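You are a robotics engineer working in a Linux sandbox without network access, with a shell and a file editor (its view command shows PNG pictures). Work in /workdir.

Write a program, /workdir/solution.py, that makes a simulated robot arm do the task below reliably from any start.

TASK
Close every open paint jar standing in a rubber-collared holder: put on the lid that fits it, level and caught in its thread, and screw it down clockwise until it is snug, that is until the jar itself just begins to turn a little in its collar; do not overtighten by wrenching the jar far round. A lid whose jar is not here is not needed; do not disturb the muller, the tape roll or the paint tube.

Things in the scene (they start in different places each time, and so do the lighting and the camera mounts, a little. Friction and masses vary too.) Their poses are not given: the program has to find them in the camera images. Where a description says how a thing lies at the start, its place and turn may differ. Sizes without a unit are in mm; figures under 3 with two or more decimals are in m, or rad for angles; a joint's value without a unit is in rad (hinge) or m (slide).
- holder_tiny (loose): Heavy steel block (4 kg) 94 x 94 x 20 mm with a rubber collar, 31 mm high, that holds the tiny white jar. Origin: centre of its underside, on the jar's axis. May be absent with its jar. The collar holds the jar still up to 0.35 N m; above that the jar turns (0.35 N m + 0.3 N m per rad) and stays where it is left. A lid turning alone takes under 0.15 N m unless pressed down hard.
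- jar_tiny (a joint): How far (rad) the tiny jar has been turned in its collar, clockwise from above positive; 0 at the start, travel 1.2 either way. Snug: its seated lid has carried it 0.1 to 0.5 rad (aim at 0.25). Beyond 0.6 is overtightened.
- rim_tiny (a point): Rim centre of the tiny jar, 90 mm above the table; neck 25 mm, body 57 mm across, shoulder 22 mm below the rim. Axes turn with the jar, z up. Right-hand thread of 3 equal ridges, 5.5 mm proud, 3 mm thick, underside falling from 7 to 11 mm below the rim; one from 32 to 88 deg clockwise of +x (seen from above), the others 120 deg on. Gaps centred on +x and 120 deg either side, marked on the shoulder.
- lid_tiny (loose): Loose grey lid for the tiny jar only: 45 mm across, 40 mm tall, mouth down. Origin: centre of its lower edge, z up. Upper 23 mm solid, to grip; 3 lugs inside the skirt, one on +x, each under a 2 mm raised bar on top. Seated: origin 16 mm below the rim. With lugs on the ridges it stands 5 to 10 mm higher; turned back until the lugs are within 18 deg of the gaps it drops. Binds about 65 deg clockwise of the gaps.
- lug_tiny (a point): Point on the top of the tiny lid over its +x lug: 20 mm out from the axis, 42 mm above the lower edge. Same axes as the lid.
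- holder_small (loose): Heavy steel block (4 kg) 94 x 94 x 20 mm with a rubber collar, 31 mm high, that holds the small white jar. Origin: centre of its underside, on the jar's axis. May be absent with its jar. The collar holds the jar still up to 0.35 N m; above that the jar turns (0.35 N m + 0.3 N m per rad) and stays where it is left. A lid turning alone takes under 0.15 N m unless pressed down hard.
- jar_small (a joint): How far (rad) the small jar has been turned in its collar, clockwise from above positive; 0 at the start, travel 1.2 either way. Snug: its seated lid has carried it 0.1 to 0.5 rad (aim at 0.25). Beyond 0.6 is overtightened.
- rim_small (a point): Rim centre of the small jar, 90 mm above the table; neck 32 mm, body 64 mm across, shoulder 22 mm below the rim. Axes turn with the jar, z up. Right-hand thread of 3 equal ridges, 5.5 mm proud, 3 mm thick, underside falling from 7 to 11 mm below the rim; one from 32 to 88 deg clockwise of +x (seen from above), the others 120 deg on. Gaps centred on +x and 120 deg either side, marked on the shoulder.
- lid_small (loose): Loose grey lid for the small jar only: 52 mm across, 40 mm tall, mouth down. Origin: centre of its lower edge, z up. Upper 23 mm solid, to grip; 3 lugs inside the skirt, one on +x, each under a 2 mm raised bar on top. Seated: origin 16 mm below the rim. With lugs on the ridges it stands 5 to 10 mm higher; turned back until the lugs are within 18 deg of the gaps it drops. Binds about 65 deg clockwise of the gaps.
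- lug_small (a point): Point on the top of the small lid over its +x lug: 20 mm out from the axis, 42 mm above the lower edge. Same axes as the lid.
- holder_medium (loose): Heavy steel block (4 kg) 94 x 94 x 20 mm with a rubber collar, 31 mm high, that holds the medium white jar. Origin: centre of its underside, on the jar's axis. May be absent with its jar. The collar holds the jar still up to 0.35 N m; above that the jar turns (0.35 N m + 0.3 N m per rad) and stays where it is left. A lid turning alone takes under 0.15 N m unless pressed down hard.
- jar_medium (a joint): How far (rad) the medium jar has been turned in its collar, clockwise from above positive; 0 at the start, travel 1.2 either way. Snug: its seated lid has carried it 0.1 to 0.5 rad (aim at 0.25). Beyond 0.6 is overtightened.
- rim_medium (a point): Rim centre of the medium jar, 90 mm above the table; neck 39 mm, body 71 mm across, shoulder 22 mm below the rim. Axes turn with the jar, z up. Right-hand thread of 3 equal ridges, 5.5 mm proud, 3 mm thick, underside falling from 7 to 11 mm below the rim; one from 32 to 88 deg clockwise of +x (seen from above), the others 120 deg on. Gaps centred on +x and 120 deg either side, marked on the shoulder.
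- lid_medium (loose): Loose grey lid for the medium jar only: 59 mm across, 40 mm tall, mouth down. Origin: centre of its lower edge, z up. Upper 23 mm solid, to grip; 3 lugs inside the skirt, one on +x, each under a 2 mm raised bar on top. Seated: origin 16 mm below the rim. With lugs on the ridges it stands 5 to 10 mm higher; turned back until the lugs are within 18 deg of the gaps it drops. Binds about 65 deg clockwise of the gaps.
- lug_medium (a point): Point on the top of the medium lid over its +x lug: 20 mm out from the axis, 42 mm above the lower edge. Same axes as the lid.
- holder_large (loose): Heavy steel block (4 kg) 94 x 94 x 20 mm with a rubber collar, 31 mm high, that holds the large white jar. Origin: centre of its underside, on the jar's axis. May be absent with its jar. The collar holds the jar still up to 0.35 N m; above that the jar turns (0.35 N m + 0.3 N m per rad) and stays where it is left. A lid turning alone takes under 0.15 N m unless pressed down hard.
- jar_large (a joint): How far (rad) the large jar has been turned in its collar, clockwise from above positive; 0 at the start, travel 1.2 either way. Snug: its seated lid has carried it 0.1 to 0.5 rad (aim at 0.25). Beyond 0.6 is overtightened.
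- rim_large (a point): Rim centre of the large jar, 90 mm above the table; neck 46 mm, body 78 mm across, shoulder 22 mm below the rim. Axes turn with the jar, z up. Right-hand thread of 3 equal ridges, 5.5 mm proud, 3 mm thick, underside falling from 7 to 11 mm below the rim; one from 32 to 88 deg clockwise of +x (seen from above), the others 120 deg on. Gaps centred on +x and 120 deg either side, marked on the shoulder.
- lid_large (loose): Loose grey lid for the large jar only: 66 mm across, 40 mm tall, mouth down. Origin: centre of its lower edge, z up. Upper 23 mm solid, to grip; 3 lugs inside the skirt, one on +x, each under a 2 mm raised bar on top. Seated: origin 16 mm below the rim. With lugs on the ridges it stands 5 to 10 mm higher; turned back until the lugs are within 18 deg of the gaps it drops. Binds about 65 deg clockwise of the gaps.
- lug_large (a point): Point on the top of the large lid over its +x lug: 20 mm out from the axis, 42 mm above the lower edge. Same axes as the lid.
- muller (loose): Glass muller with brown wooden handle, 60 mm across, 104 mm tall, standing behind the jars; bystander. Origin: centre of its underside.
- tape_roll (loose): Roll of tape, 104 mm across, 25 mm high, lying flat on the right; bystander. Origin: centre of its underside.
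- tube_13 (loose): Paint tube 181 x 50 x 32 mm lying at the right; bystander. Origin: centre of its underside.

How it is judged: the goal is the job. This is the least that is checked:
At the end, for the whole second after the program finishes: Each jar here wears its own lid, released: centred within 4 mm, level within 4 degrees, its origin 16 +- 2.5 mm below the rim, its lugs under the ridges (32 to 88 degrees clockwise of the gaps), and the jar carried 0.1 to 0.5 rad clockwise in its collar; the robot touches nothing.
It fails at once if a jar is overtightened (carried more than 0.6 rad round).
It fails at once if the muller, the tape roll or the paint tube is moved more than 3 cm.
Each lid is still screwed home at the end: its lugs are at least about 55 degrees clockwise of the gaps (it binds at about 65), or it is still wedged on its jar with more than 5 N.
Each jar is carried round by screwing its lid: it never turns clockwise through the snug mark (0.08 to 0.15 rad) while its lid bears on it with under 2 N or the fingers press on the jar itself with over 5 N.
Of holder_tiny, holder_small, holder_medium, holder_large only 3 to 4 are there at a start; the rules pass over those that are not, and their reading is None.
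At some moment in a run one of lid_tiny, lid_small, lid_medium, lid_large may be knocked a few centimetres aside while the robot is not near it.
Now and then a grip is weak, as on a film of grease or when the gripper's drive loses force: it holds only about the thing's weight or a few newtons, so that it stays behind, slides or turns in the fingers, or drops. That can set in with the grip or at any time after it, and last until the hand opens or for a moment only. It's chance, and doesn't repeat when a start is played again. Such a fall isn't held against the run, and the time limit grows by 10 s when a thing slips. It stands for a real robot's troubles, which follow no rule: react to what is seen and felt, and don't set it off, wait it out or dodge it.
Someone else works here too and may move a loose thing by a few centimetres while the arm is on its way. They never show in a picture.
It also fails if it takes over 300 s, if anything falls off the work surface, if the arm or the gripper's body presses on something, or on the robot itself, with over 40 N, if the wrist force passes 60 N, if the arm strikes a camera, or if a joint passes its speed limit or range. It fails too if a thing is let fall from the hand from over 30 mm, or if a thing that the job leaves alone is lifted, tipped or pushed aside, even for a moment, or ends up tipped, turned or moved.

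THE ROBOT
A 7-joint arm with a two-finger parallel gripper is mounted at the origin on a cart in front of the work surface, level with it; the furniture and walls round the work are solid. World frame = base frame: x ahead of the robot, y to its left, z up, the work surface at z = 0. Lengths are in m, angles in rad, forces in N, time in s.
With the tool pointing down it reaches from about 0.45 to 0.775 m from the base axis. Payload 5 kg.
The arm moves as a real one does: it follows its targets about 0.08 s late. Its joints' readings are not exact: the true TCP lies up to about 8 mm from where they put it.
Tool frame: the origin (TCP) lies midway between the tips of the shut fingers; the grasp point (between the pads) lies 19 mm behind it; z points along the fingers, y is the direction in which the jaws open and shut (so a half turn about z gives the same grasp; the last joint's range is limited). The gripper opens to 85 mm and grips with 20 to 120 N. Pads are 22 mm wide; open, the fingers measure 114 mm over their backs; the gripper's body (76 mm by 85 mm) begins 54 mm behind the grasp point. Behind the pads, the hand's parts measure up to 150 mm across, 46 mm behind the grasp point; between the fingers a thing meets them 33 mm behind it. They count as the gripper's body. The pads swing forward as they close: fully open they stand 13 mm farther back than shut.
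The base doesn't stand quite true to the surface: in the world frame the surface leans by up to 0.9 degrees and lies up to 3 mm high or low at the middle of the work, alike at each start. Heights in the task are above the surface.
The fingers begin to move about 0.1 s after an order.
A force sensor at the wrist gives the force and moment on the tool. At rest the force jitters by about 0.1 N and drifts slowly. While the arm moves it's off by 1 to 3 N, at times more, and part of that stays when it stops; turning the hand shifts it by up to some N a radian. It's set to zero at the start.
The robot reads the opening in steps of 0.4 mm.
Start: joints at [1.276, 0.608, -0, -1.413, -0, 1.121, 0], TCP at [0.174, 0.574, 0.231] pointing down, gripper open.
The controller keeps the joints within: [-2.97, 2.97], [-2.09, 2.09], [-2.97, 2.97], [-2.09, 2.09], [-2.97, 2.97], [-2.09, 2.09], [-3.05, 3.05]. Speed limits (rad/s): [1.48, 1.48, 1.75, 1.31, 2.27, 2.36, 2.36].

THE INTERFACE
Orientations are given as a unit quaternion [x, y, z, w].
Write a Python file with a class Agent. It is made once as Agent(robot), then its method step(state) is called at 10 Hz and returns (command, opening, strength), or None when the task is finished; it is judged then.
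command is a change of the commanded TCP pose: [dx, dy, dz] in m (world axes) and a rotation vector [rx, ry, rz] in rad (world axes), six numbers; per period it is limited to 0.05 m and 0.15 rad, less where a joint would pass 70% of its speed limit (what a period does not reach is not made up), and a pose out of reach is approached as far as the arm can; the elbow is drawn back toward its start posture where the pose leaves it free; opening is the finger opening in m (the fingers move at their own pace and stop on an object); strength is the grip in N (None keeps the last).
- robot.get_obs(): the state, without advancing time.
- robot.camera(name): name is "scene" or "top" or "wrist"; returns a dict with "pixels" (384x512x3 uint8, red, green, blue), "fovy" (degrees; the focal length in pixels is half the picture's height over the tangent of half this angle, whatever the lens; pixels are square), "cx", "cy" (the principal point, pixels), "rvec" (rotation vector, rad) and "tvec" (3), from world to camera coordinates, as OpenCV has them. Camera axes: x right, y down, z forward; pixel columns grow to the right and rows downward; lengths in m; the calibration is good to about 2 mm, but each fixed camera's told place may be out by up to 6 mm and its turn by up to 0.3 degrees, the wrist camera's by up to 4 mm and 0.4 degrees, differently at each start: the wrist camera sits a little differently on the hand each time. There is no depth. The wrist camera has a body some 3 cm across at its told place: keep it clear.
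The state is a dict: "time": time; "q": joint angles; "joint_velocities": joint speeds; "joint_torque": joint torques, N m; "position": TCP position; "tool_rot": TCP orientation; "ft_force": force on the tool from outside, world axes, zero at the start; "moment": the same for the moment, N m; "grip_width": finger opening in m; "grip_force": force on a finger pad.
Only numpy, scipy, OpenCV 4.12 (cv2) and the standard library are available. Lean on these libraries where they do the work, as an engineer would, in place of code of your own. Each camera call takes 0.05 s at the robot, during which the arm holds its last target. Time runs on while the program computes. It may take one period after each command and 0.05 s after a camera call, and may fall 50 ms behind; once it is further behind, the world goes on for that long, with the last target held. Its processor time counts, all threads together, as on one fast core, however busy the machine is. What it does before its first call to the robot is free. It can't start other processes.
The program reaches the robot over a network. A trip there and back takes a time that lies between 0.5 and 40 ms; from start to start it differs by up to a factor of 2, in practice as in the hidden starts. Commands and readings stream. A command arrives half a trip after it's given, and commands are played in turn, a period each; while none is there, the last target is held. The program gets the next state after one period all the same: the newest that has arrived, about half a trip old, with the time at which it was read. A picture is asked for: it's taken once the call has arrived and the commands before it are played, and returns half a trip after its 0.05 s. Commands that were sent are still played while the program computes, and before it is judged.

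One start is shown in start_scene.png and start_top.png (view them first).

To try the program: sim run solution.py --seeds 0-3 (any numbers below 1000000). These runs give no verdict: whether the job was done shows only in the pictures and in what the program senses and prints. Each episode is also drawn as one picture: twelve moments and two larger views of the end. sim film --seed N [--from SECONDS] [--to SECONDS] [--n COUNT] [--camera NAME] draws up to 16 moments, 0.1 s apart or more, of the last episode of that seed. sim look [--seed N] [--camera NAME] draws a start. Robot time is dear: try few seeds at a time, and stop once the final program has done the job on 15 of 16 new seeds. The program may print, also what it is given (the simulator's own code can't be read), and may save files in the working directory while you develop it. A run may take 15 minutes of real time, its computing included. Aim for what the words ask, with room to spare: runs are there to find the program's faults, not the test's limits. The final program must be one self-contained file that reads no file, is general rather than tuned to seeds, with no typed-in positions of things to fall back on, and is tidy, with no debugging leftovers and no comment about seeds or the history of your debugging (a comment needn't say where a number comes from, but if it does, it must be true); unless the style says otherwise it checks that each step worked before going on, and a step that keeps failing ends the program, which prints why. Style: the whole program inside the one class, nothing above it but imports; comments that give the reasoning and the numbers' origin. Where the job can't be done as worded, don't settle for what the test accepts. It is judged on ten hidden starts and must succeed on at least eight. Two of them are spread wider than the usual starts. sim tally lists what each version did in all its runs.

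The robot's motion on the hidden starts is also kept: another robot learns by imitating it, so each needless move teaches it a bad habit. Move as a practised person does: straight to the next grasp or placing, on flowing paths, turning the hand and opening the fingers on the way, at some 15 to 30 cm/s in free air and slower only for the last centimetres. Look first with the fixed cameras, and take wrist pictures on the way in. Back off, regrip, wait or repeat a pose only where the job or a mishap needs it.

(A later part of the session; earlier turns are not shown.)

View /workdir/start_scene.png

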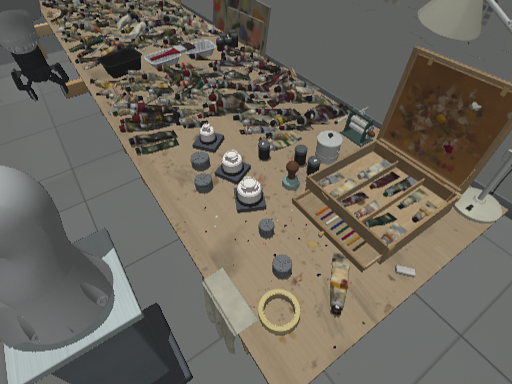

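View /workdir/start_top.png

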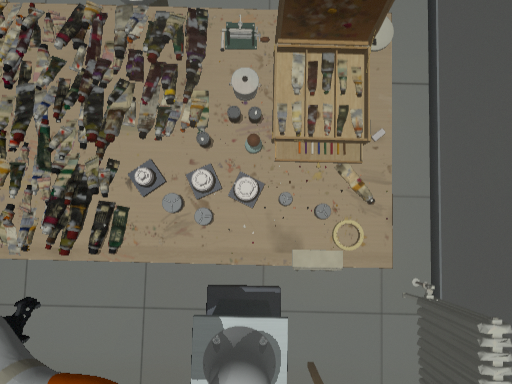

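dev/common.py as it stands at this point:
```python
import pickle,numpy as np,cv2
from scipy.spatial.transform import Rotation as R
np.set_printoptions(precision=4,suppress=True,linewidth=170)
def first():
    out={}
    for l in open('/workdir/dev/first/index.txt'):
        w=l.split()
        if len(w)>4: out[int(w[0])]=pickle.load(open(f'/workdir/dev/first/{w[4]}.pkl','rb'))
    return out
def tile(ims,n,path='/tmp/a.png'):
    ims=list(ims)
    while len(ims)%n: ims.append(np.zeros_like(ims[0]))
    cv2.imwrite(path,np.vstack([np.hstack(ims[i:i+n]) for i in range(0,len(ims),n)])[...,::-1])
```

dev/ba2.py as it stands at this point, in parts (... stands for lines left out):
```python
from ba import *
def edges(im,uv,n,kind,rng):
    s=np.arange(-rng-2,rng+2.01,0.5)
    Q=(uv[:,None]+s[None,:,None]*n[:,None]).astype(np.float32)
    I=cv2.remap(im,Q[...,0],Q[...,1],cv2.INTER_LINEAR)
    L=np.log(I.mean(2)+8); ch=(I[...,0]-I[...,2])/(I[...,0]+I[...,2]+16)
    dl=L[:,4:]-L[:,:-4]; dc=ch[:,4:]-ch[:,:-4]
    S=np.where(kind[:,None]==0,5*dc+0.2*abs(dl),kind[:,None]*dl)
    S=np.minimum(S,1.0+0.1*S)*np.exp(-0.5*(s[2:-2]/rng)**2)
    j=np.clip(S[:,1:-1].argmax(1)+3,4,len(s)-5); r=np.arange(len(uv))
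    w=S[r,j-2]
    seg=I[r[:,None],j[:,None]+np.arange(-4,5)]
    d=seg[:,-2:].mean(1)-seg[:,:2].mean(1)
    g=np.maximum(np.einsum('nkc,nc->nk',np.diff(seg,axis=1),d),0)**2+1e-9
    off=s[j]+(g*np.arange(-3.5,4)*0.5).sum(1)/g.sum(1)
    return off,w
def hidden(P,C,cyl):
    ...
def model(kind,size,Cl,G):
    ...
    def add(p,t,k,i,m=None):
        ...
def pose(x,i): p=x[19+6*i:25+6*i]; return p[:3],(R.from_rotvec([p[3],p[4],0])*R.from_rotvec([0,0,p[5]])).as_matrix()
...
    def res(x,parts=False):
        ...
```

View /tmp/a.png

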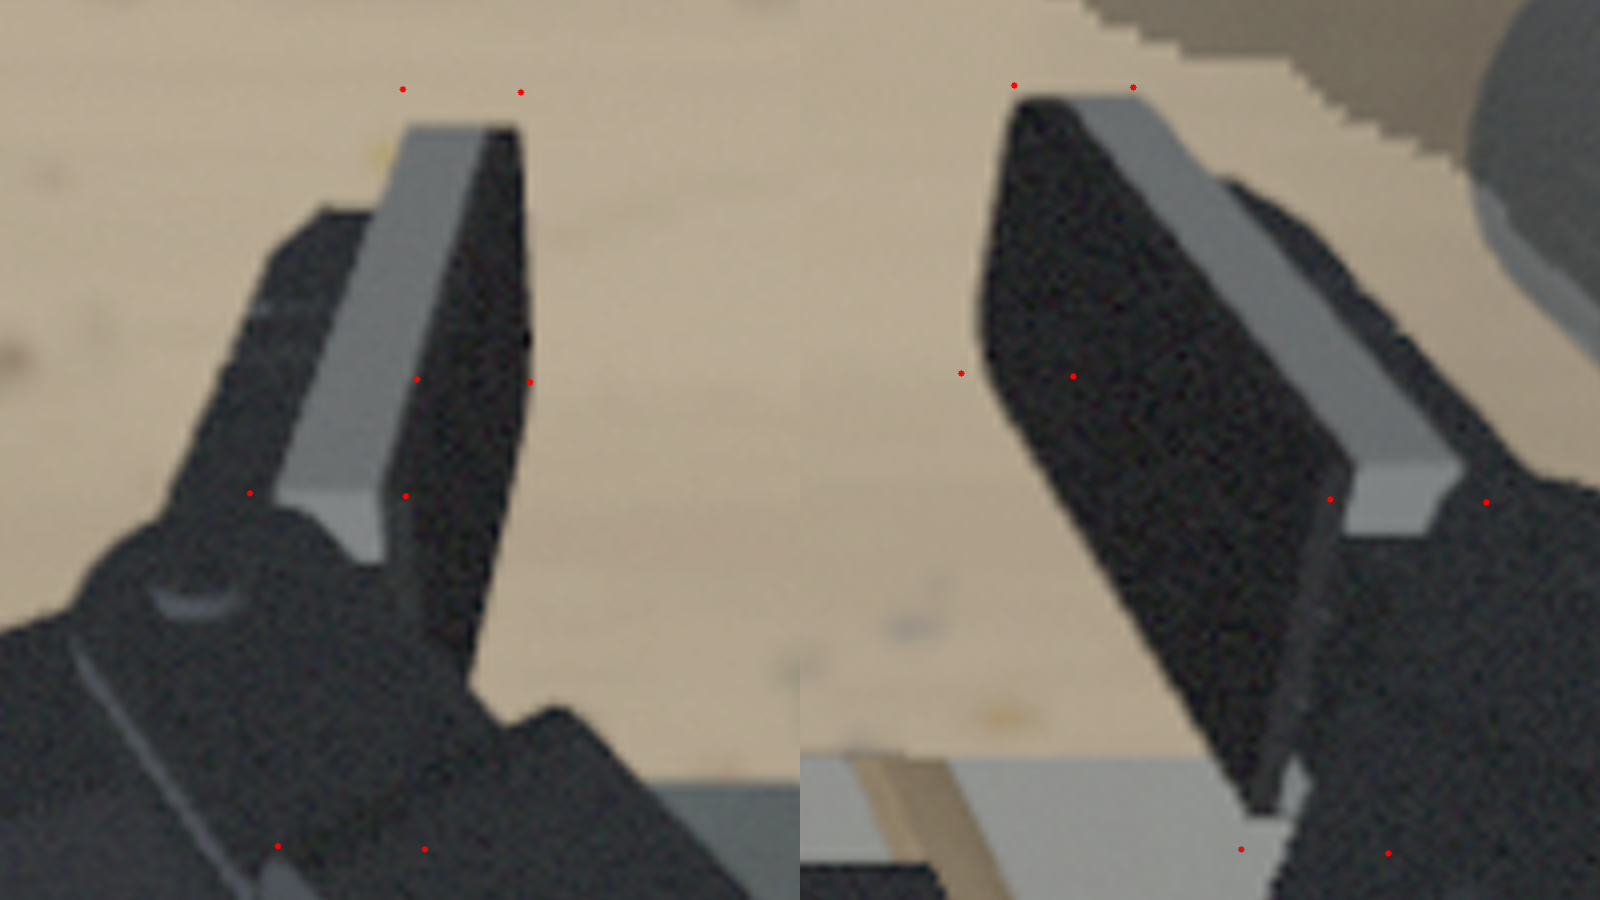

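```bash
cd /workdir/dev; cat > vis.py <<'E'
import itertools
from types import SimpleNamespace

import cv2
import numpy as np
from scipy.optimize import linear_sum_assignment
from scipy.spatial.transform import Rotation


class Agent:
    NAMES = ("tiny", "small", "medium", "large")
    LID_R = np.array([45, 52, 59, 66]) / 2000
    BODY_R = np.array([57, 64, 71, 78]) / 2000
    NECK_R = np.array([25, 32, 39, 46]) / 2000
    LID_H, RIM_H, SEAT = 0.040, 0.090, 0.016
    BLOCK_HALF, BLOCK_H, COLLAR_H, SHOULDER_H = 0.047, 0.020, 0.031, 0.068
    COLLAR_WALL, CHAMFER_H, CHAMFER_IN = 0.0045, 0.062, 0.0035
    UP = np.array([0.0, 0.0, 1.0])
    OUTLINE, BRIGHT, DARK, ANY = range(4)
    PAD=np.array([.011,.0438,-.013,.0425,-.013,-.011,.050])

    def unpack(self, shot):
        rgb = shot["pixels"].astype(np.float32)
        rot = Rotation.from_rotvec(np.ravel(shot["rvec"])).as_matrix().T
        return SimpleNamespace(
            rgb=rgb, rot=rot, eye=-rot @ np.ravel(shot["tvec"]), slopes=None, screens=[],
            focal=rgb.shape[0] / 2 / np.tan(np.radians(shot["fovy"] / 2)),
            centre=np.array([shot["cx"], shot["cy"]]))

    @staticmethod
    def project(view, points):
        cam = (points - view.eye) @ view.rot
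        return view.focal * cam[..., :2] / cam[..., 2:] + view.centre

    @staticmethod
    def sample(image, pixels):
        return cv2.remap(image, pixels.astype(np.float32), None, cv2.INTER_LINEAR,
                         borderMode=cv2.BORDER_REPLICATE)

    @staticmethod
    def tones(rgb):
        red, green, blue = rgb[..., 0], rgb[..., 1], rgb[..., 2]
        return np.log((red + green + blue) / 3 + 8), (red - blue) / (red + blue + 16)

    @staticmethod
    def ring(angles):
        return np.stack([np.cos(angles), np.sin(angles), np.zeros_like(angles)], -1)

    @staticmethod
    def hidden(points, eye, cylinders):
        out = np.zeros(len(points), bool)
        ray = eye - points
        for x, y, radius, low, high in cylinders:
            enter, leave = (np.clip((z - points[:, 2]) / ray[:, 2], 0, 1) for z in (low, high))
            to_axis = np.array([x, y]) - points[:, :2]
            t = np.clip((to_axis * ray[:, :2]).sum(1) / (ray[:, :2] ** 2).sum(1), enter, leave)
            out |= (leave > enter) & (np.hypot(*(to_axis - t[:, None] * ray[:, :2]).T) < radius)
        return out

    def visible(self, view, points):
        pixels = self.project(view, points)
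        inside = ((pixels > 4) & (pixels < np.array(view.rgb.shape[1::-1]) - 5)).all(1)
        return inside & ~self.hidden(points, view.eye, view.screens)

    def jar_solids(self, size):
        return [(0, 0, self.BODY_R[size] + 0.001, 0, self.SHOULDER_H - 0.002),
                (0, 0, self.BODY_R[size] + self.COLLAR_WALL, 0, self.COLLAR_H),
                (0, 0, self.NECK_R[size] + 0.006, self.RIM_H - 0.012, self.RIM_H - 0.002)]

    def edge_model(self, thing, eye, part="all"):
        out = self.ring(np.radians(np.arange(0, 360, 6)))
        facing = out @ eye
        edges = []

        def add(points, outward, sort, keep):
            edges.append((points[keep], np.cross(self.UP, outward[keep]), np.full(keep.sum(), sort)))

        if thing.kind in ("lid", "raised lid"):
            r = self.LID_R[thing.size]
            outline = self.OUTLINE if thing.kind == "lid" else self.ANY
            add(out * r + self.UP * (self.LID_H - 0.001), out, outline, facing < r + 0.015)
            add(out * (r - 0.0005) + self.UP * self.LID_H, out, self.BRIGHT, facing >= r + 0.015)
            add(out * r, out, outline, facing >= r + 0.015)
        else:
            r = self.BODY_R[thing.size]
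            solids = self.jar_solids(thing.size)
            if part != "block":
                add(out * (r + self.COLLAR_WALL) + self.UP * self.BLOCK_H, out, self.DARK, facing > r + 0.005)
                add(out * r + self.UP * self.COLLAR_H, out, self.BRIGHT, facing > r)
                points = out * r + self.UP * self.CHAMFER_H
                add(points, out, self.BRIGHT, (abs(facing - r) > 0.015) & ~self.hidden(points, eye, solids[2:]))
            if part != "round":
                along = np.linspace(-0.042, 0.042, 15)[:, None]
                for side in self.ring(np.arange(4) * np.pi / 2):
                    foot = side * self.BLOCK_HALF + along * np.cross(self.UP, side)
                    top = foot + self.UP * self.BLOCK_H
                    sides = np.tile(side, (len(along), 1))
                    edge = foot if side @ eye > self.BLOCK_HALF else top
                    add(edge, sides, self.OUTLINE, ~self.hidden(edge, eye, solids))
                    add(top, sides, self.BRIGHT, np.full(len(top), side @ eye > 0.35 * eye[2]))
        return [np.concatenate(column) for column in zip(*edges)]

    def edges_in_view(self, view, thing, part="all"):
        points, tangents, sorts = self.edge_model(thing, (view.eye - thing.pos) @ thing.rot, part)
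        points, tangents = points @ thing.rot.T + thing.pos, tangents @ thing.rot.T
        keep = self.visible(view, points)
        return points[keep], self.normals(view, points, tangents)[keep], sorts[keep]

    def normals(self, view, points, tangents):
        along = self.project(view, points + 1e-4 * tangents) - self.project(view, points)
        return along[:, ::-1] * [-1, 1] / np.hypot(*along.T)[:, None]

    def contrast(self, sorts, d_light, d_warm):
        weights = np.array([[0, 0.2, 5, 0], [-1, 0, 0, 0], [1, 0, 0, 0], [0, 1, 0, 3]], np.float32)[sorts].T[..., None]
        return weights[0] * d_light + weights[1] * abs(d_light) + weights[2] * d_warm + weights[3] * abs(d_warm)

    def find_edges(self, view, pixels, normals, sorts, reach):
        offsets = np.arange(-reach - 2, reach + 2.1, 0.5)
        strip = self.sample(view.rgb, pixels[:, None] + offsets[:, None] * normals[:, None])
        light, warm = self.tones(strip)
        step = self.contrast(sorts, light[:, 4:] - light[:, :-4], warm[:, 4:] - warm[:, :-4])[:, 2:-2]
        best = (np.minimum(step, 0.5 + 0.1 * step) * np.exp(-0.5 * (offsets[4:-4] / reach) ** 2)).argmax(1)
        rows = np.arange(len(pixels))
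        around = strip[rows[:, None], best[:, None] + np.arange(9)]
        change = np.einsum("nkc,nc->nk", np.diff(around, axis=1), around[:, -1] - around[:, 0])
        weight = np.maximum(change, 0) ** 2 + 1e-9
        return offsets[best + 4] + weight @ np.arange(-1.75, 2, 0.5) / weight.sum(1), step[rows, best] > 0.1

    def solve_shift(self, view, points, normals, sorts, reach, pivot, prior, sigma):
        offset, found = self.find_edges(view, self.project(view, points), normals, sorts, reach)
        cam = (points - view.eye) @ view.rot
        by_shift = np.c_[normals, -(normals * cam[:, :2]).sum(1) / cam[:, 2]] * view.focal / cam[:, 2:] @ view.rot.T
        jacobian = np.c_[by_shift, np.cross(points - pivot, by_shift)]
        change = np.zeros(6)
        for scale in np.geomspace(reach, max(0.4, reach / 6), 5):
            weighted = jacobian.T * found / (1 + ((offset - jacobian @ change) / scale) ** 2) ** 2
            change = np.linalg.solve(weighted @ jacobian + np.diag(sigma ** -2.0), weighted @ offset + prior / sigma ** 2)
        return change, np.mean(found * np.exp(-0.5 * ((offset - jacobian @ change) / 0.6) ** 2))

    def fit(self, view, thing, sigma_z, sigma_tilt, reaches=(5, 3, 2)):
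        thing = SimpleNamespace(**vars(thing))
        height = thing.pos[2]
        sigma = np.array([0.02, 0.02, sigma_z, sigma_tilt, sigma_tilt, 0.2 if thing.kind == "jar" else 1e-6])
        thing.quality = 0
        for reach in reaches:
            points, normals, sorts = self.edges_in_view(view, thing)
            if len(points) < 25:
                thing.quality = 0
                break
            prior = np.r_[0, 0, height - thing.pos[2], np.cross(thing.rot[:, 2], self.UP)[:2], 0]
            change, thing.quality = self.solve_shift(view, points, normals, sorts, reach, thing.pos, prior, sigma)
            thing.pos = thing.pos + change[:3]
            thing.rot = Rotation.from_rotvec(change[3:]).as_matrix() @ thing.rot
            thing.seen = len(points)
        return thing

    def edge_scores(self, view, points, normals, sorts):
        if view.slopes is None:
            tones = cv2.GaussianBlur(cv2.merge(self.tones(view.rgb)), (0, 0), view.blur)
            view.slopes = cv2.merge([cv2.Sobel(tones, -1, 1, 0), cv2.Sobel(tones, -1, 0, 1)]) * np.float32(view.blur * 0.3)
        slopes = self.sample(view.slopes, self.project(view, points))
        across = slopes[..., :2] * normals[..., :1] + slopes[..., 2:] * normals[..., 1:]
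        return np.clip(self.contrast(sorts, across[..., 0], across[..., 1]), -0.2, 0.6).mean(0)

    def search(self, view, thing, span):
        thing = SimpleNamespace(**vars(thing))
        points, normals, sorts = (a[::2] for a in self.edges_in_view(view, thing, "round"))
        if len(points) < 8:
            return thing
        steps = np.arange(-span, span + 0.001, 0.002)
        shifts = np.stack(np.meshgrid(steps, steps, [0.0]), -1).reshape(-1, 3)
        scores = self.edge_scores(view, points[:, None] + shifts, normals[:, None].astype(np.float32), sorts)
        thing.pos = thing.pos + shifts[scores.argmax()]
        if thing.kind == "jar":
            turns = Rotation.from_rotvec(np.radians(np.arange(-45, 45, 3))[:, None] * self.UP).as_matrix()
            outward = np.repeat(self.ring(np.arange(4) * np.pi / 2), 6, 0)
            tangents = np.cross(self.UP, outward)
            square = outward * self.BLOCK_HALF + tangents * np.tile([-0.042, -0.034, -0.026, 0.026, 0.034, 0.042], 4)[:, None]
            rots = turns @ thing.rot
            outward, tangents, square = (np.einsum("kij,nj->nki", rots, a) for a in (outward, tangents, square))
            points = square + thing.pos + self.UP * self.BLOCK_H * (outward @ (view.eye - thing.pos) < self.BLOCK_HALF)[..., None]
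            normals = self.normals(view, points.reshape(-1, 3), tangents.reshape(-1, 3)).reshape(*points.shape[:2], 2)
            thing.rot = rots[self.edge_scores(view, points, normals, np.full(len(points), self.OUTLINE)).argmax()]
        return thing

    def thing(self, kind, size, pos):
        return SimpleNamespace(kind=kind, size=size, pos=np.array(pos, float), rot=np.eye(3), quality=0, seen=0)

    MAP_X, MAP_Y, CELL = np.arange(0.30, 0.86, 0.003), np.arange(-0.55, 0.55, 0.003), 0.003

    def table_map(self, view, height):
        grid = np.stack(np.meshgrid(self.MAP_X, self.MAP_Y, [height], indexing="ij"), -1)[:, :, 0]
        return grid, self.sample(view.rgb, self.project(view, grid))

    def disc_mean(self, image, inner, outer):
        n = int(outer / self.CELL) + 1
        distance = np.hypot(*np.mgrid[-n:n + 1, -n:n + 1]) * self.CELL
        kernel = ((distance >= inner) & (distance <= outer)).astype(np.float32)
        return cv2.filter2D(image.astype(np.float32), -1, kernel / kernel.sum())

    @staticmethod
    def peaks(score, grid, count, floor):
        top = (score == cv2.dilate(score, np.ones((15, 15)))) & (score > floor)
        return grid[top][np.argsort(-score[top])[:count]]

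    def best_by_size(self, view, kind, places, sizes):
        fits = [[self.fit(view, self.search(view, self.thing(kind, size, place * [1, 1, 0]), 0.008), 0.001, 0.001, (2, 1.5))
                 for size in sizes] for place in places]
        self.dbg=fits
        quality = np.array([[fit.quality for fit in row] for row in fits]).reshape(-1, len(sizes))
        return [fits[i][j] for i, j in zip(*linear_sum_assignment(quality, maximize=True))]

    def survey_jars(self, view):
        grid, rgb = self.table_map(view, 0.06)
        light, warm = self.tones(rgb)
        reach = np.hypot(grid[..., 0], grid[..., 1])
        score = self.disc_mean(light - 2 * abs(warm), 0, 0.028) - self.disc_mean(light + 2 * warm, 0.040, 0.050)
        places = self.peaks(score * ((reach > 0.4) & (reach < 0.82)), grid, 6, 0.1)
        return self.best_by_size(view, "jar", places, range(4))

    def survey_lids(self, view, jars, sizes):
        grid, rgb = self.table_map(view, self.LID_H)
        light, warm = self.tones(rgb)
        reach = np.hypot(grid[..., 0], grid[..., 1])
        free = (reach > 0.36) & (reach < 0.80)
        for jar in jars:
            free &= np.hypot(*(grid - jar.pos)[..., :2].T).T > 0.062
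        core = self.disc_mean(warm, 0, 0.020)
        spread = np.sqrt(np.maximum(self.disc_mean(light ** 2, 0, 0.018) - self.disc_mean(light, 0, 0.018) ** 2, 0))
        score = self.disc_mean(warm, 0.034, 0.042) - 2 * self.disc_mean(warm, 0, 0.027) - 0.3 * spread
        places = self.peaks(np.where(free, score, -1).astype(np.float32), grid, 8, -0.02)
        return self.best_by_size(view, "lid", places, sizes)
E
cat > t_top.py <<'E'
from common import *
from vis import Agent
import time
a=Agent();ims=[]
for s,p in first().items():
    v=a.unpack(p['top']);v.blur=.7;t=time.process_time()
    J=a.survey_jars(v);qj=np.array([[f.quality for f in r] for r in a.dbg]);J=[j for j in J if j.quality>.55]
    L=a.survey_lids(v,J,range(4));ql=np.array([[f.quality for f in r] for r in a.dbg])
    print(s,'%.2f'%(time.process_time()-t),'J',' '.join('%.2f/%.2f'%tuple(np.sort(r)[::-1][:2]) for r in qj),'L',' '.join('%.2f/%.2f'%tuple(np.sort(r)[::-1][:2]) for r in ql),'r',np.round([np.hypot(*o.pos[:2]) for o in J+L],2))
    im=cv2.resize(p['top']['pixels'],None,fx=2,fy=2,interpolation=cv2.INTER_CUBIC)
    for o in J+L:
        for q in a.project(v,a.edges_in_view(v,o)[0]): im[int(q[1]*2+1),int(q[0]*2+1)]=(255,0,0)
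        cv2.putText(im,str(o.size),tuple((a.project(v,o.pos)*2+[22,0]).astype(int)),0,.6,(0,0,255),2)
    ims.append(im[220:550,230:730])
tile(ims,4)
E
OMP_NUM_THREADS=1 python3 t_top.py
```

View /tmp/a.png

```text
0 0.37 J 0.69/0.63 0.76/0.60 0.75/0.58 0.79/0.50 L 0.92/0.66 0.81/0.47 0.81/0.49 0.70/0.36 0.15/0.14 0.11/0.10 0.09/0.08 0.14/0.13 r [0.57 0.66 0.69 0.58 0.47 0.45 0.44 0.53]
1 0.44 J 0.73/0.63 0.78/0.64 0.84/0.51 L 0.93/0.58 0.78/0.51 0.87/0.57 0.81/0.44 0.10/0.10 0.11/0.11 0.11/0.11 0.11/0.10 r [0.59 0.51 0.71 0.47 0.58 0.6  0.44]
2 0.36 J 0.69/0.56 0.71/0.60 0.77/0.69 0.74/0.48 L 0.90/0.50 0.78/0.55 0.77/0.65 0.64/0.27 0.14/0.11 0.68/0.46 0.15/0.14 0.13/0.11 r [0.58 0.63 0.6  0.72 0.46 0.45 0.44 0.76]
3 0.44 J 0.72/0.68 0.72/0.64 0.76/0.42 L 0.78/0.54 0.75/0.65 0.65/0.64 0.88/0.47 0.14/0.11 0.10/0.10 0.21/0.20 0.11/0.11 r [0.56 0.71 0.68 0.45 0.54 0.48 0.59]
4 0.36 J 0.77/0.67 0.79/0.63 0.82/0.64 0.85/0.49 L 0.90/0.50 0.89/0.62 0.90/0.62 0.75/0.40 0.11/0.10 0.11/0.10 0.12/0.11 0.10/0.09 r [0.51 0.58 0.63 0.71 0.49 0.53 0.43 0.45]
5 0.35 J 0.77/0.64 0.81/0.65 0.82/0.46 L 0.84/0.62 0.78/0.58 0.86/0.67 0.16/0.15 0.21/0.19 0.10/0.09 0.10/0.10 0.11/0.10 r [0.57 0.53 0.59 0.61 0.44 0.47 0.45]
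6 0.37 J 0.75/0.59 0.71/0.62 0.72/0.61 0.76/0.48 L 0.88/0.61 0.90/0.57 0.87/0.55 0.84/0.48 0.09/0.09 0.10/0.09 0.13/0.09 0.10/0.09 r [0.55 0.68 0.7  0.66 0.44 0.52 0.52 0.46]
7 0.32 J 0.75/0.65 0.79/0.68 0.80/0.49 L 0.93/0.54 0.92/0.54 0.85/0.54 0.88/0.50 0.73/0.53 0.14/0.11 0.13/0.12 0.21/0.18 r [0.62 0.65 0.54 0.56 0.66 0.52 0.43]
8 0.35 J 0.76/0.56 0.80/0.56 0.82/0.60 0.85/0.47 L 0.83/0.64 0.89/0.58 0.80/0.54 0.10/0.09 0.10/0.10 0.20/0.20 0.09/0.09 0.15/0.14 r [0.6  0.61 0.56 0.69 0.51 0.59 0.44 0.45]
9 0.32 J 0.70/0.60 0.76/0.60 0.76/0.50 L 0.71/0.68 0.68/0.63 0.83/0.58 0.80/0.38 0.71/0.49 0.15/0.15 0.20/0.19 0.12/0.10 r [0.57 0.53 0.64 0.43 0.46 0.48 0.55]
10 0.32 J 0.76/0.62 0.81/0.66 0.73/0.60 L 0.76/0.60 0.79/0.56 0.94/0.62 0.75/0.44 0.12/0.11 0.17/0.15 0.10/0.09 0.21/0.20 r [0.66 0.54 0.69 0.46 0.48 0.52 0.52]
11 0.35 J 0.72/0.58 0.78/0.61 0.72/0.58 0.77/0.53 L 0.80/0.53 0.75/0.52 0.86/0.56 0.74/0.46 0.21/0.19 0.10/0.09 0.09/0.09 0.70/0.48 r [0.55 0.65 0.68 0.65 0.47 0.49 0.58 0.55]
12 0.34 J 0.76/0.62 0.77/0.65 0.83/0.62 0.83/0.47 L 0.93/0.56 0.91/0.56 0.87/0.57 0.87/0.44 0.73/0.48 0.09/0.09 0.09/0.09 0.10/0.09 r [0.56 0.58 0.58 0.65 0.52 0.44 0.65 0.5 ]
13 0.32 J 0.74/0.64 0.76/0.64 0.82/0.47 L 0.77/0.61 0.75/0.58 0.74/0.53 0.87/0.51 0.20/0.20 0.10/0.09 0.16/0.15 0.11/0.10 r [0.53 0.66 0.62 0.57 0.55 0.43 0.43]
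14 0.32 J 0.73/0.54 0.76/0.57 0.77/0.43 L 0.82/0.59 0.85/0.49 0.86/0.58 0.91/0.55 0.13/0.13 0.16/0.15 0.21/0.19 0.24/0.22 r [0.6  0.59 0.63 0.53 0.44 0.6  0.45]
15 0.35 J 0.71/0.60 0.72/0.61 0.76/0.64 0.79/0.44 L 0.97/0.61 0.67/0.63 0.95/0.57 0.72/0.47 0.09/0.09 0.09/0.09 0.20/0.18 0.11/0.11 r [0.64 0.52 0.6  0.7  0.57 0.59 0.59 0.54]
16 0.32 J 0.72/0.61 0.73/0.62 0.78/0.47 L 0.90/0.57 0.75/0.53 0.85/0.61 0.86/0.53 0.09/0.09 0.20/0.19 0.10/0.09 0.10/0.10 r [0.56 0.68 0.65 0.56 0.45 0.42 0.47]
17 0.32 J 0.66/0.60 0.75/0.60 0.70/0.39 L 0.90/0.56 0.85/0.54 0.86/0.48 0.09/0.09 0.12/0.11 0.11/0.11 0.10/0.10 0.85/0.62 r [0.65 0.66 0.63 0.52 0.51 0.49 0.43]
18 0.35 J 0.72/0.67 0.77/0.65 0.81/0.65 0.82/0.48 L 0.84/0.55 0.79/0.53 0.83/0.53 0.84/0.50 0.15/0.14 0.15/0.14 0.09/0.09 0.19/0.18 r [0.52 0.65 0.69 0.65 0.55 0.46 0.5  0.49]
19 0.33 J 0.69/0.65 0.77/0.68 0.74/0.70 L 0.88/0.54 0.83/0.57 0.92/0.56 0.64/0.45 0.14/0.12 0.14/0.13 0.21/0.19 0.13/0.13 r [0.6  0.72 0.57 0.64 0.5  0.66 0.44]
```

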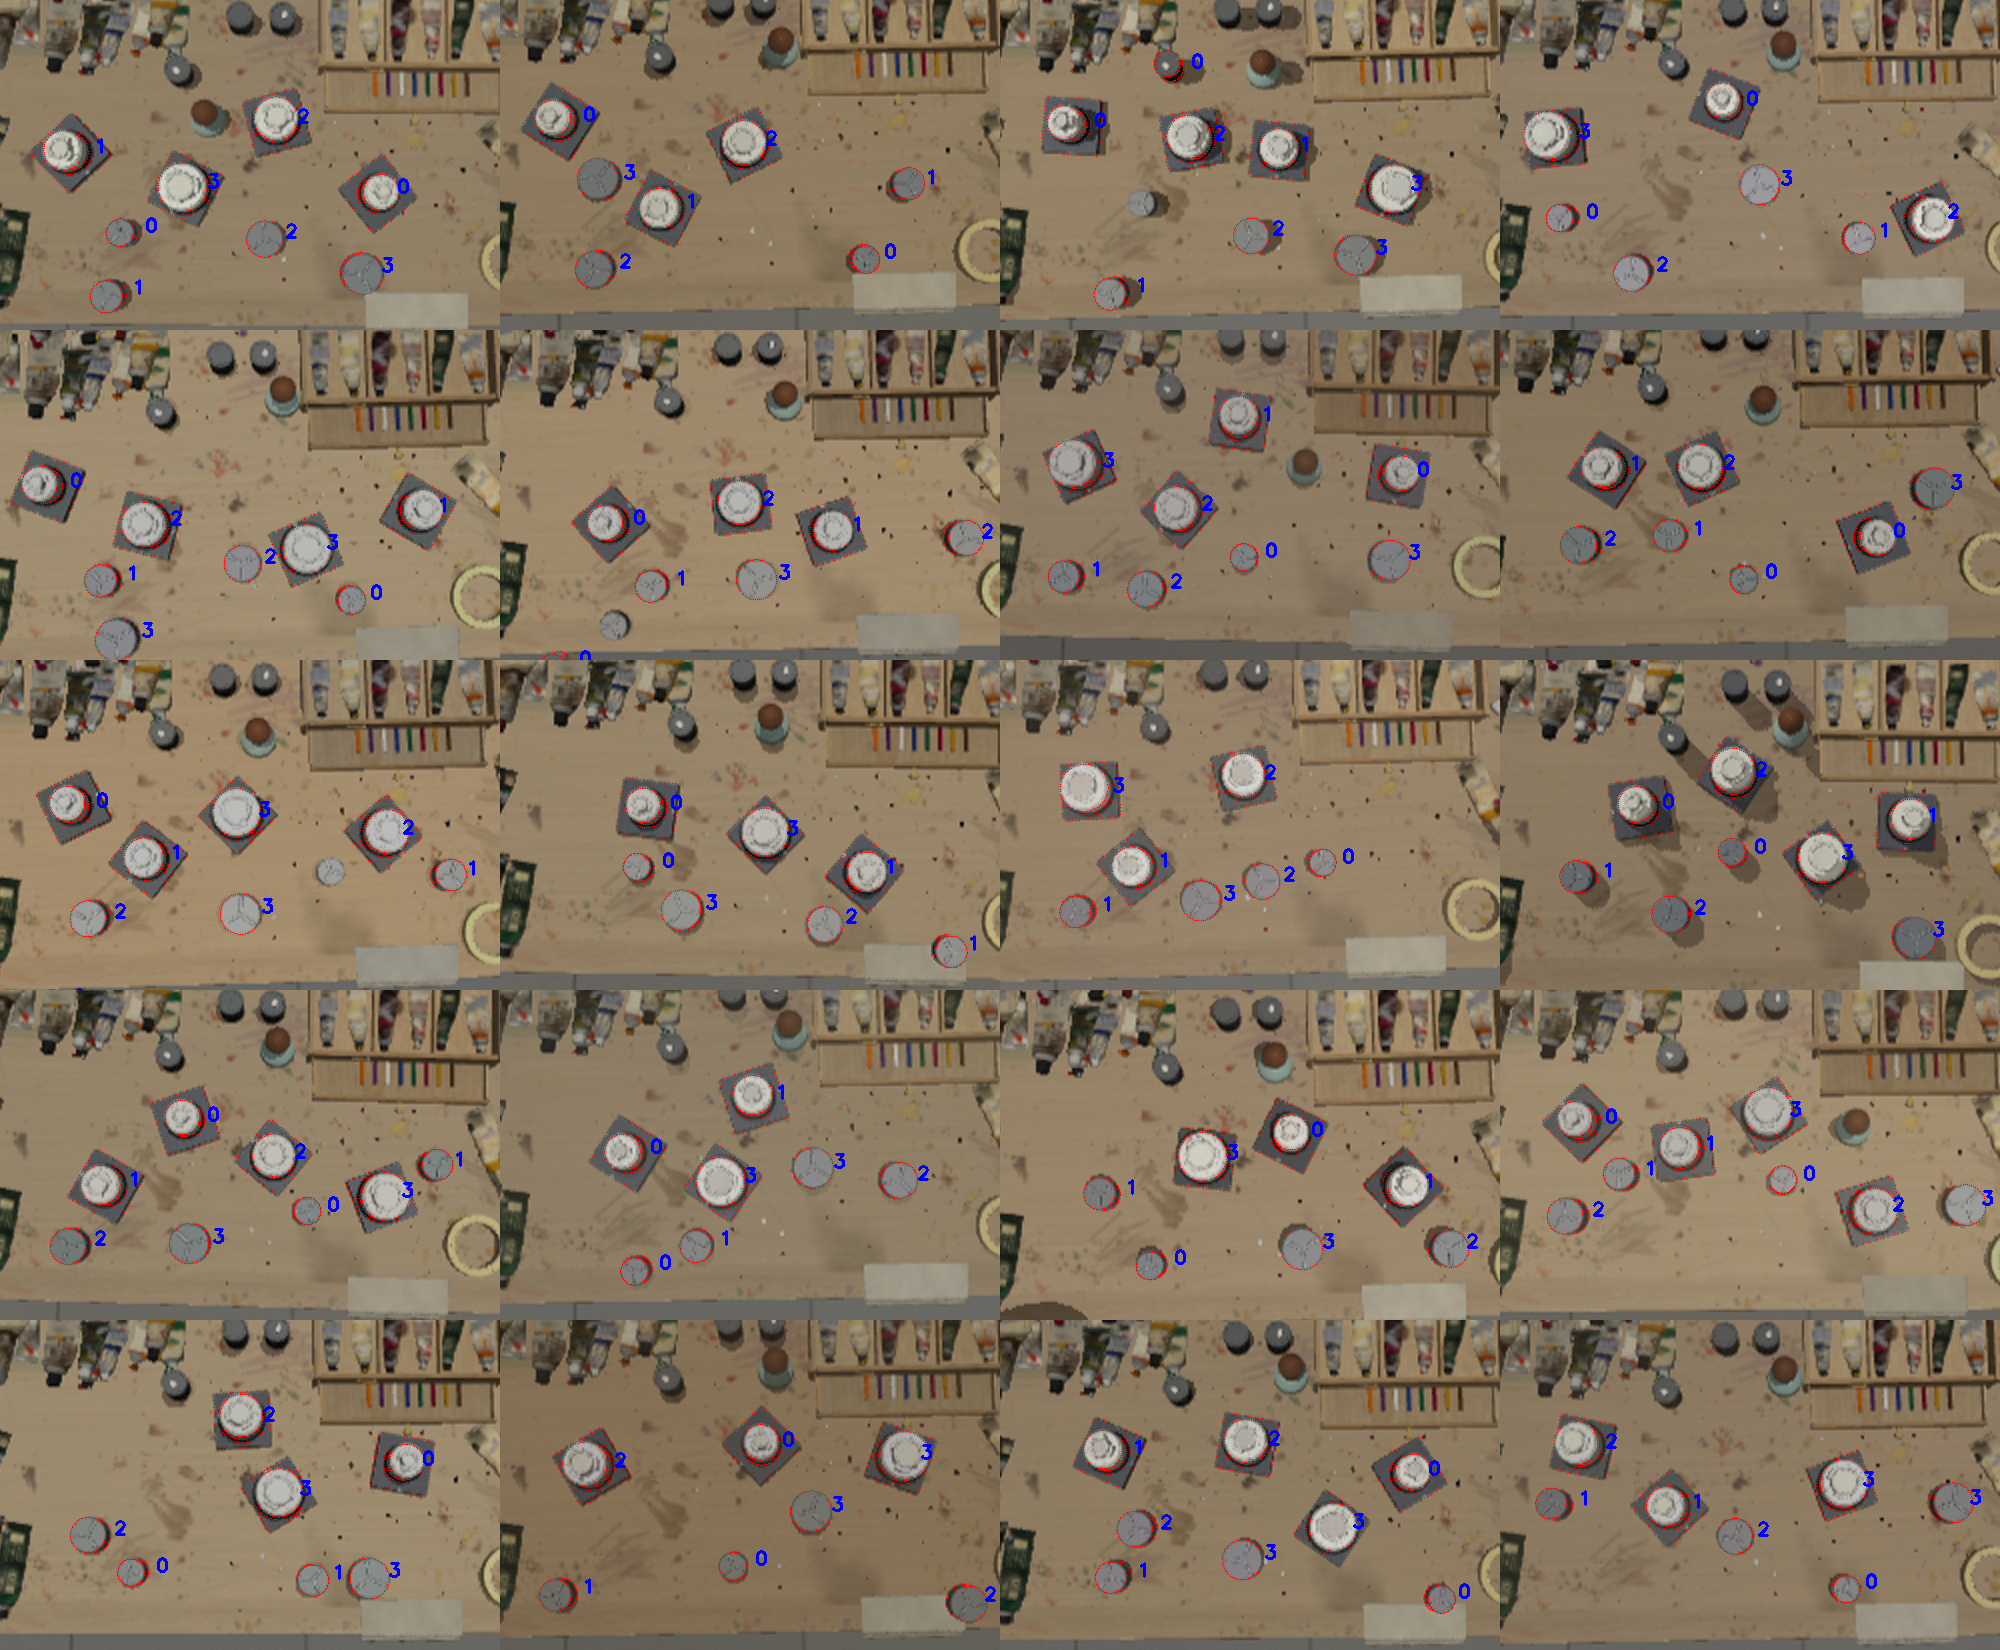

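```bash
cd /workdir/dev; python3 - <<'E'
s=open('vis.py').read()
a=s.index("    def best_by_size")
s=s[:a]+'''    def sort_by_size(self, top, side, kind, places):
        fits, merit = [], []
        for place in places:
            rough = self.search(top, self.thing(kind, 1, place * [1, 1, 0]), 0.008)
            row = [self.fit(top, self.thing(kind, size, rough.pos, rough.rot), 0.001, 0.001, (2, 1.5)) for size in range(4)]
            best = max(row, key=lambda fit: fit.quality)
            if best.quality > 0.45:
                rough = self.search(side, best, 0.012)
                second = [self.fit(side, self.thing(kind, size, rough.pos, rough.rot), 0.001, 0.001, (2, 1.5)) for size in range(4)]
                fits.append(row)
                merit.append([a.quality + b.quality for a, b in zip(row, second)])
        merit = np.reshape(merit, (-1, 4))
        self.dbg=merit
        return {size: fits[i][size] for i, size in zip(*linear_sum_assignment(merit, maximize=True)) if merit[i, size] > 0.6}

    def survey_jars(self, top, side):
        grid, rgb = self.table_map(top, 0.06)
        light, warm = self.tones(rgb)
        reach = np.hypot(grid[..., 0], grid[..., 1])
        score = self.disc_mean(light - 2 * abs(warm), 0, 0.028) - self.disc_mean(light + 2 * warm, 0.040, 0.050)
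        return self.sort_by_size(top, side, "jar", self.peaks(score * ((reach > 0.4) & (reach < 0.82)), grid, 6, 0.1))

    def survey_lids(self, top, side, jars):
        grid, rgb = self.table_map(top, self.LID_H / 2)
        warm = cv2.GaussianBlur(self.tones(rgb)[1], (0, 0), 1)
        reach = np.hypot(grid[..., 0], grid[..., 1])
        free = (reach > 0.36) & (reach < 0.80)
        for jar in jars:
            free &= np.linalg.norm((grid - jar.pos)[..., :2], axis=-1) > 0.066
        core = cv2.dilate(warm, cv2.getStructuringElement(cv2.MORPH_ELLIPSE, (9, 9)))
        around = [np.roll(warm, np.rint(step[:2] * 0.042 / self.CELL).astype(int), (0, 1)) for step in self.ring(np.arange(8) * np.pi / 4)]
        score = cv2.GaussianBlur(np.sort(around, 0)[2] - core, (0, 0), 2)
        return self.sort_by_size(top, side, "lid", self.peaks(score * free, grid, 7, 0.015))
'''
s=s.replace('''size, pos):
        return SimpleNamespace(kind=kind, size=size, pos=np.array(pos, float), rot=np.eye(3)''','''size, pos, rot=np.eye(3)):
        return SimpleNamespace(kind=kind, size=size, pos=np.array(pos, float), rot=rot''')
open('vis.py','w').write(s)
s=open('t_top.py').read()
a=s.index("    J=a.survey");b=s.index("    print(s")
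s=s[:a]+'''    w=a.unpack(p['scene']);w.blur=.7
    J=list(a.survey_jars(v,w).values());qj=a.dbg
    L=list(a.survey_lids(v,w,J).values());ql=a.dbg
'''+s[b:]
open('t_top.py','w').write(s)
E
OMP_NUM_THREADS=1 python3 t_top.py
cat > t_pad.py <<'E'
from common import *
from vis import Agent
from scipy.optimize import least_squares
a=Agent()
# x front, y metal inner, z tip, y face, z face tip, x back, y metal outer
def model(g):
    P=[];T=[];K=[];I=[]
    for sg in(1,-1):
        for i,(p,q,out,k) in enumerate([((g[0],.045,g[2]),(g[0],.049,g[2]),(1,0,0),3),((g[0],g[1],-.018),(g[0],g[1],-.045),(0,-1,0),1),((-.006,g[3],g[4]),(.007,g[3],g[4]),(0,-1,0),2),((g[5],g[3],-.019),(g[5],g[3],-.042),(0,-1,0),2),((g[0],g[6],-.028),(g[0],g[6],-.045),(0,1,0),1),((g[0],.0448,g[7]),(g[0],.0485,g[7]),(1,0,0),3)]):
            p=np.array(p)*[1,sg,1];q=np.array(q)*[1,sg,1]
            P.append(np.linspace(p,q,8));T.append(np.tile(q-p,(8,1))/np.linalg.norm(q-p));K+=[k]*8;I+=[i]*8
    return np.concatenate(P),np.concatenate(T),np.array(K),np.array(I),np.repeat([[1,0,0],[0,-1,0],[0,-1,0],[0,-1,0],[0,1,0],[1,0,0],[1,0,0],[0,1,0],[0,1,0],[0,1,0],[0,-1,0],[1,0,0]],8,0)
g=np.array([.011,.0438,-.013,.0425,-.013,-.011,.050,-.049])
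V=[]
for s,p in first().items():
    v=a.unpack(p['wrist']);st=p['st'];Rt=R.from_quat(st['tool_rot']).as_matrix()
    v.eye=Rt.T@(v.eye-st['position']);v.rot=Rt.T@v.rot;v.blur=1.2;V.append(v)
e0=V[0].eye.copy()
def nrm(v,P,T,O):
    n=a.normals(v,P,T);return n*np.sign(((a.project(v,P+O*1e-3)-a.project(v,P))*n).sum(1))[:,None]
P,T,K,I,O=model(g);m=I<5
for v in V:
    st=np.arange(-.007,.0071,.001);sh=np.stack(np.meshgrid(st,st,st[::2]),-1).reshape(-1,3)
    v.eye=v.eye-sh[a.edge_scores(v,P[m,None]+sh,nrm(v,P,T,O)[m,None],K[m]).argmax()]
for it in range(3):
    P,T,K,I,O=model(g);M=[]
    for v in V:
        uv=a.project(v,P);n=nrm(v,P,T,O);off,ok=a.find_edges(v,uv,n,K,2.5);M.append((uv+off[:,None]*n,n,ok&m))
    def res(x):
        gg=g.copy();gg[[1,4,5,6]]=x[:4];P=model(gg)[0];r=[]
        for v,e,(mm,n,ok) in zip(V,x[4:].reshape(-1,3),M):
            v.eye=e;r.append(((a.project(v,P)-mm)*n).sum(1)*ok)
        return np.concatenate(r)
    x=least_squares(res,np.r_[g[[1,4,5,6]],np.ravel([v.eye for v in V])],loss='cauchy',f_scale=.4,x_scale=1e-3).x
    r=res(x).reshape(len(V),-1);g[[1,4,5,6]]=x[:4]
print(g*1e3)
E=(x[4:].reshape(-1,3)-e0)*1e3;print(np.c_[E,np.sqrt((np.minimum(r**2,1)).mean(1))]);print(E.mean(0),E.std(0))
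print([(round(np.median(r[:,(I==i)&(P[:,1]*sg>0)]),2)) for sg in(1,-1) for i in range(5)])
E
python3 t_pad.py
```

```text
0 0.56 J 1.50/1.28 1.57/1.26 1.57/1.36 1.60/1.05 L 1.67/1.19 1.57/1.06 1.53/0.87 1.51/0.93 1.16/0.87 r [0.57 0.66 0.69 0.58 0.47 0.45 0.44 0.53]
1 0.48 J 1.61/1.31 1.65/1.36 1.71/1.20 L 1.73/1.08 1.60/0.94 1.47/1.06 1.63/0.91 1.21/0.89 r [0.59 0.51 0.71 0.47 0.58 0.6  0.44]
2 0.53 J 1.46/1.11 1.47/1.26 1.47/1.24 1.45/1.00 L 1.80/1.08 1.58/1.26 1.65/1.09 1.45/0.69 1.15/0.87 r [0.58 0.63 0.6  0.72 0.46 0.44 0.45 0.55]
3 0.47 J 1.62/1.27 1.51/1.32 1.63/1.06 L 1.65/1.12 1.55/1.14 1.48/1.27 1.71/1.01 1.18/1.01 r [0.56 0.71 0.68 0.45 0.48 0.54 0.59]
4 0.48 J 1.59/1.32 1.66/1.40 1.72/1.23 1.72/1.17 L 1.78/1.01 1.76/1.17 1.82/1.18 1.55/0.91 1.23/0.94 r [0.51 0.58 0.63 0.71 0.49 0.53 0.43 0.45]
5 0.42 J 1.66/1.29 1.70/1.26 1.68/1.12 L 1.71/0.99 1.64/1.10 1.73/1.23 1.73/0.97 1.09/0.83 r [0.57 0.53 0.59 0.61 0.44 0.47 0.44]
6 0.39 J 1.63/1.32 1.54/1.35 1.58/1.30 1.62/1.02 L 1.71/1.11 1.75/1.16 1.73/1.07 1.68/1.03 1.07/0.73 r [0.55 0.68 0.7  0.66 0.44 0.52 0.52 0.46]
7 0.34 J 1.63/1.37 1.65/1.47 1.69/1.01 L 1.80/1.21 1.72/1.15 1.81/1.00 1.77/0.89 1.22/0.92 r [0.62 0.65 0.54 0.56 0.52 0.66 0.43]
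8 0.37 J 1.62/1.26 1.69/1.18 1.73/1.32 1.70/1.14 L 1.71/1.10 1.73/1.10 1.65/1.04 1.51/0.93 r [0.6  0.61 0.56 0.69 0.51 0.59 0.44 0.52]
9 0.34 J 1.51/1.29 1.64/1.17 1.60/1.19 L 1.61/1.22 1.56/1.14 1.65/0.89 1.16/0.83 r [0.57 0.53 0.64 0.43 0.46 0.55 0.77]
10 0.36 J 1.64/1.28 1.72/1.39 1.53/1.24 L 1.63/1.02 1.79/1.17 1.55/1.08 1.57/0.90 r [0.66 0.54 0.69 0.48 0.52 0.46 0.52]
11 0.43 J 1.51/1.22 1.59/1.16 1.47/1.20 1.55/1.10 L 1.67/1.10 1.71/1.21 1.61/0.94 1.57/0.93 1.38/0.91 r [0.55 0.65 0.68 0.65 0.47 0.58 0.49 0.55]
12 0.52 J 1.65/1.23 1.66/1.36 1.69/1.39 1.68/1.10 L 1.75/1.13 1.73/1.02 1.71/1.06 1.65/0.95 1.27/0.91 r [0.56 0.58 0.58 0.65 0.52 0.65 0.44 0.5 ]
13 0.33 J 1.60/1.34 1.64/1.33 1.67/1.13 L 1.69/1.10 1.58/1.07 1.64/1.09 1.68/0.93 r [0.53 0.66 0.62 0.57 0.43 0.55 0.43]
14 0.34 J 1.54/1.19 1.67/1.17 1.68/1.07 L 1.63/0.89 1.67/1.09 1.70/0.92 1.73/0.98 1.13/0.93 r [0.6  0.59 0.63 0.53 0.6  0.44 0.45]
15 0.50 J 1.56/1.30 1.51/1.23 1.61/1.38 1.59/1.06 L 1.74/1.16 1.68/1.04 1.52/0.93 1.53/0.97 r [0.64 0.52 0.6  0.7  0.57 0.59 0.59 0.54]
16 0.45 J 1.51/1.27 1.60/1.34 1.65/1.06 L 1.80/1.16 1.76/1.13 1.61/0.98 1.64/1.13 1.28/1.04 r [0.56 0.68 0.65 0.56 0.42 0.45 0.47]
17 0.47 J 1.51/1.22 1.60/1.34 1.59/1.01 L 1.57/1.19 1.66/1.01 1.63/1.19 1.11/0.77 1.70/0.93 r [0.65 0.66 0.63 0.51 0.52 0.43 0.49]
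18 0.52 J 1.59/1.28 1.59/1.36 1.68/1.45 1.69/1.07 L 1.70/1.09 1.65/1.10 1.58/1.04 1.22/0.94 r [0.52 0.65 0.69 0.65 0.55 0.5  0.46 0.76]
19 0.46 J 1.48/1.27 1.64/1.46 1.55/1.40 L 1.57/1.03 1.76/1.03 1.70/1.11 1.45/0.86 r [0.6  0.72 0.57 0.5  0.64 0.66 0.44]
[ 11.      43.9633 -13.      42.5     -9.0229 -10.8919  49.0067 -49.    ]
[[ 2.0786 -3.1391  6.0446  0.3615]
 [ 1.5771  0.8743  5.4716  0.3935]
 [ 3.2259 -2.2066  4.9647  0.317 ]
 [-0.2596 -1.9191  6.5397  0.2577]
 [-0.6141 -1.8765  1.709   0.3402]
 [-2.4032 -2.6648  3.1518  0.2525]
 [-0.0083 -3.0279  7.8991  0.2685]
 [-0.0576 -0.6803  6.2255  0.1829]
 [ 1.1084 -0.2439  5.5121  0.3367]
 [ 0.1337 -3.3422  5.9792  0.2572]
 [ 2.4881  0.6587  2.9404  0.3695]
 [ 3.3393 -2.7639  4.4354  0.3094]
 [-1.2092 -1.478   7.3303  0.2444]
 [ 0.2117 -3.6767  6.771   0.1913]
 [ 1.8731 -2.7415  5.5378  0.2497]
 [-0.6478  1.806   7.3275  0.2426]
 [ 2.1067 -1.0289  7.3676  0.2425]
 [-2.1518 -0.9711  7.6701  0.2825]
 [ 2.3695 -2.2837  7.7527  0.2264]
 [ 1.3544  0.3832  4.93    0.258 ]]
[ 0.7257 -1.5161  5.778 ] [1.6347 1.5264 1.6749]
[np.float64(-0.15), np.float64(-0.02), np.float64(-0.02), np.float64(0.01), np.float64(-0.03), np.float64(0.11), np.float64(0.03), np.float64(0.04), np.float64(0.0), np.float64(0.03)]
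```

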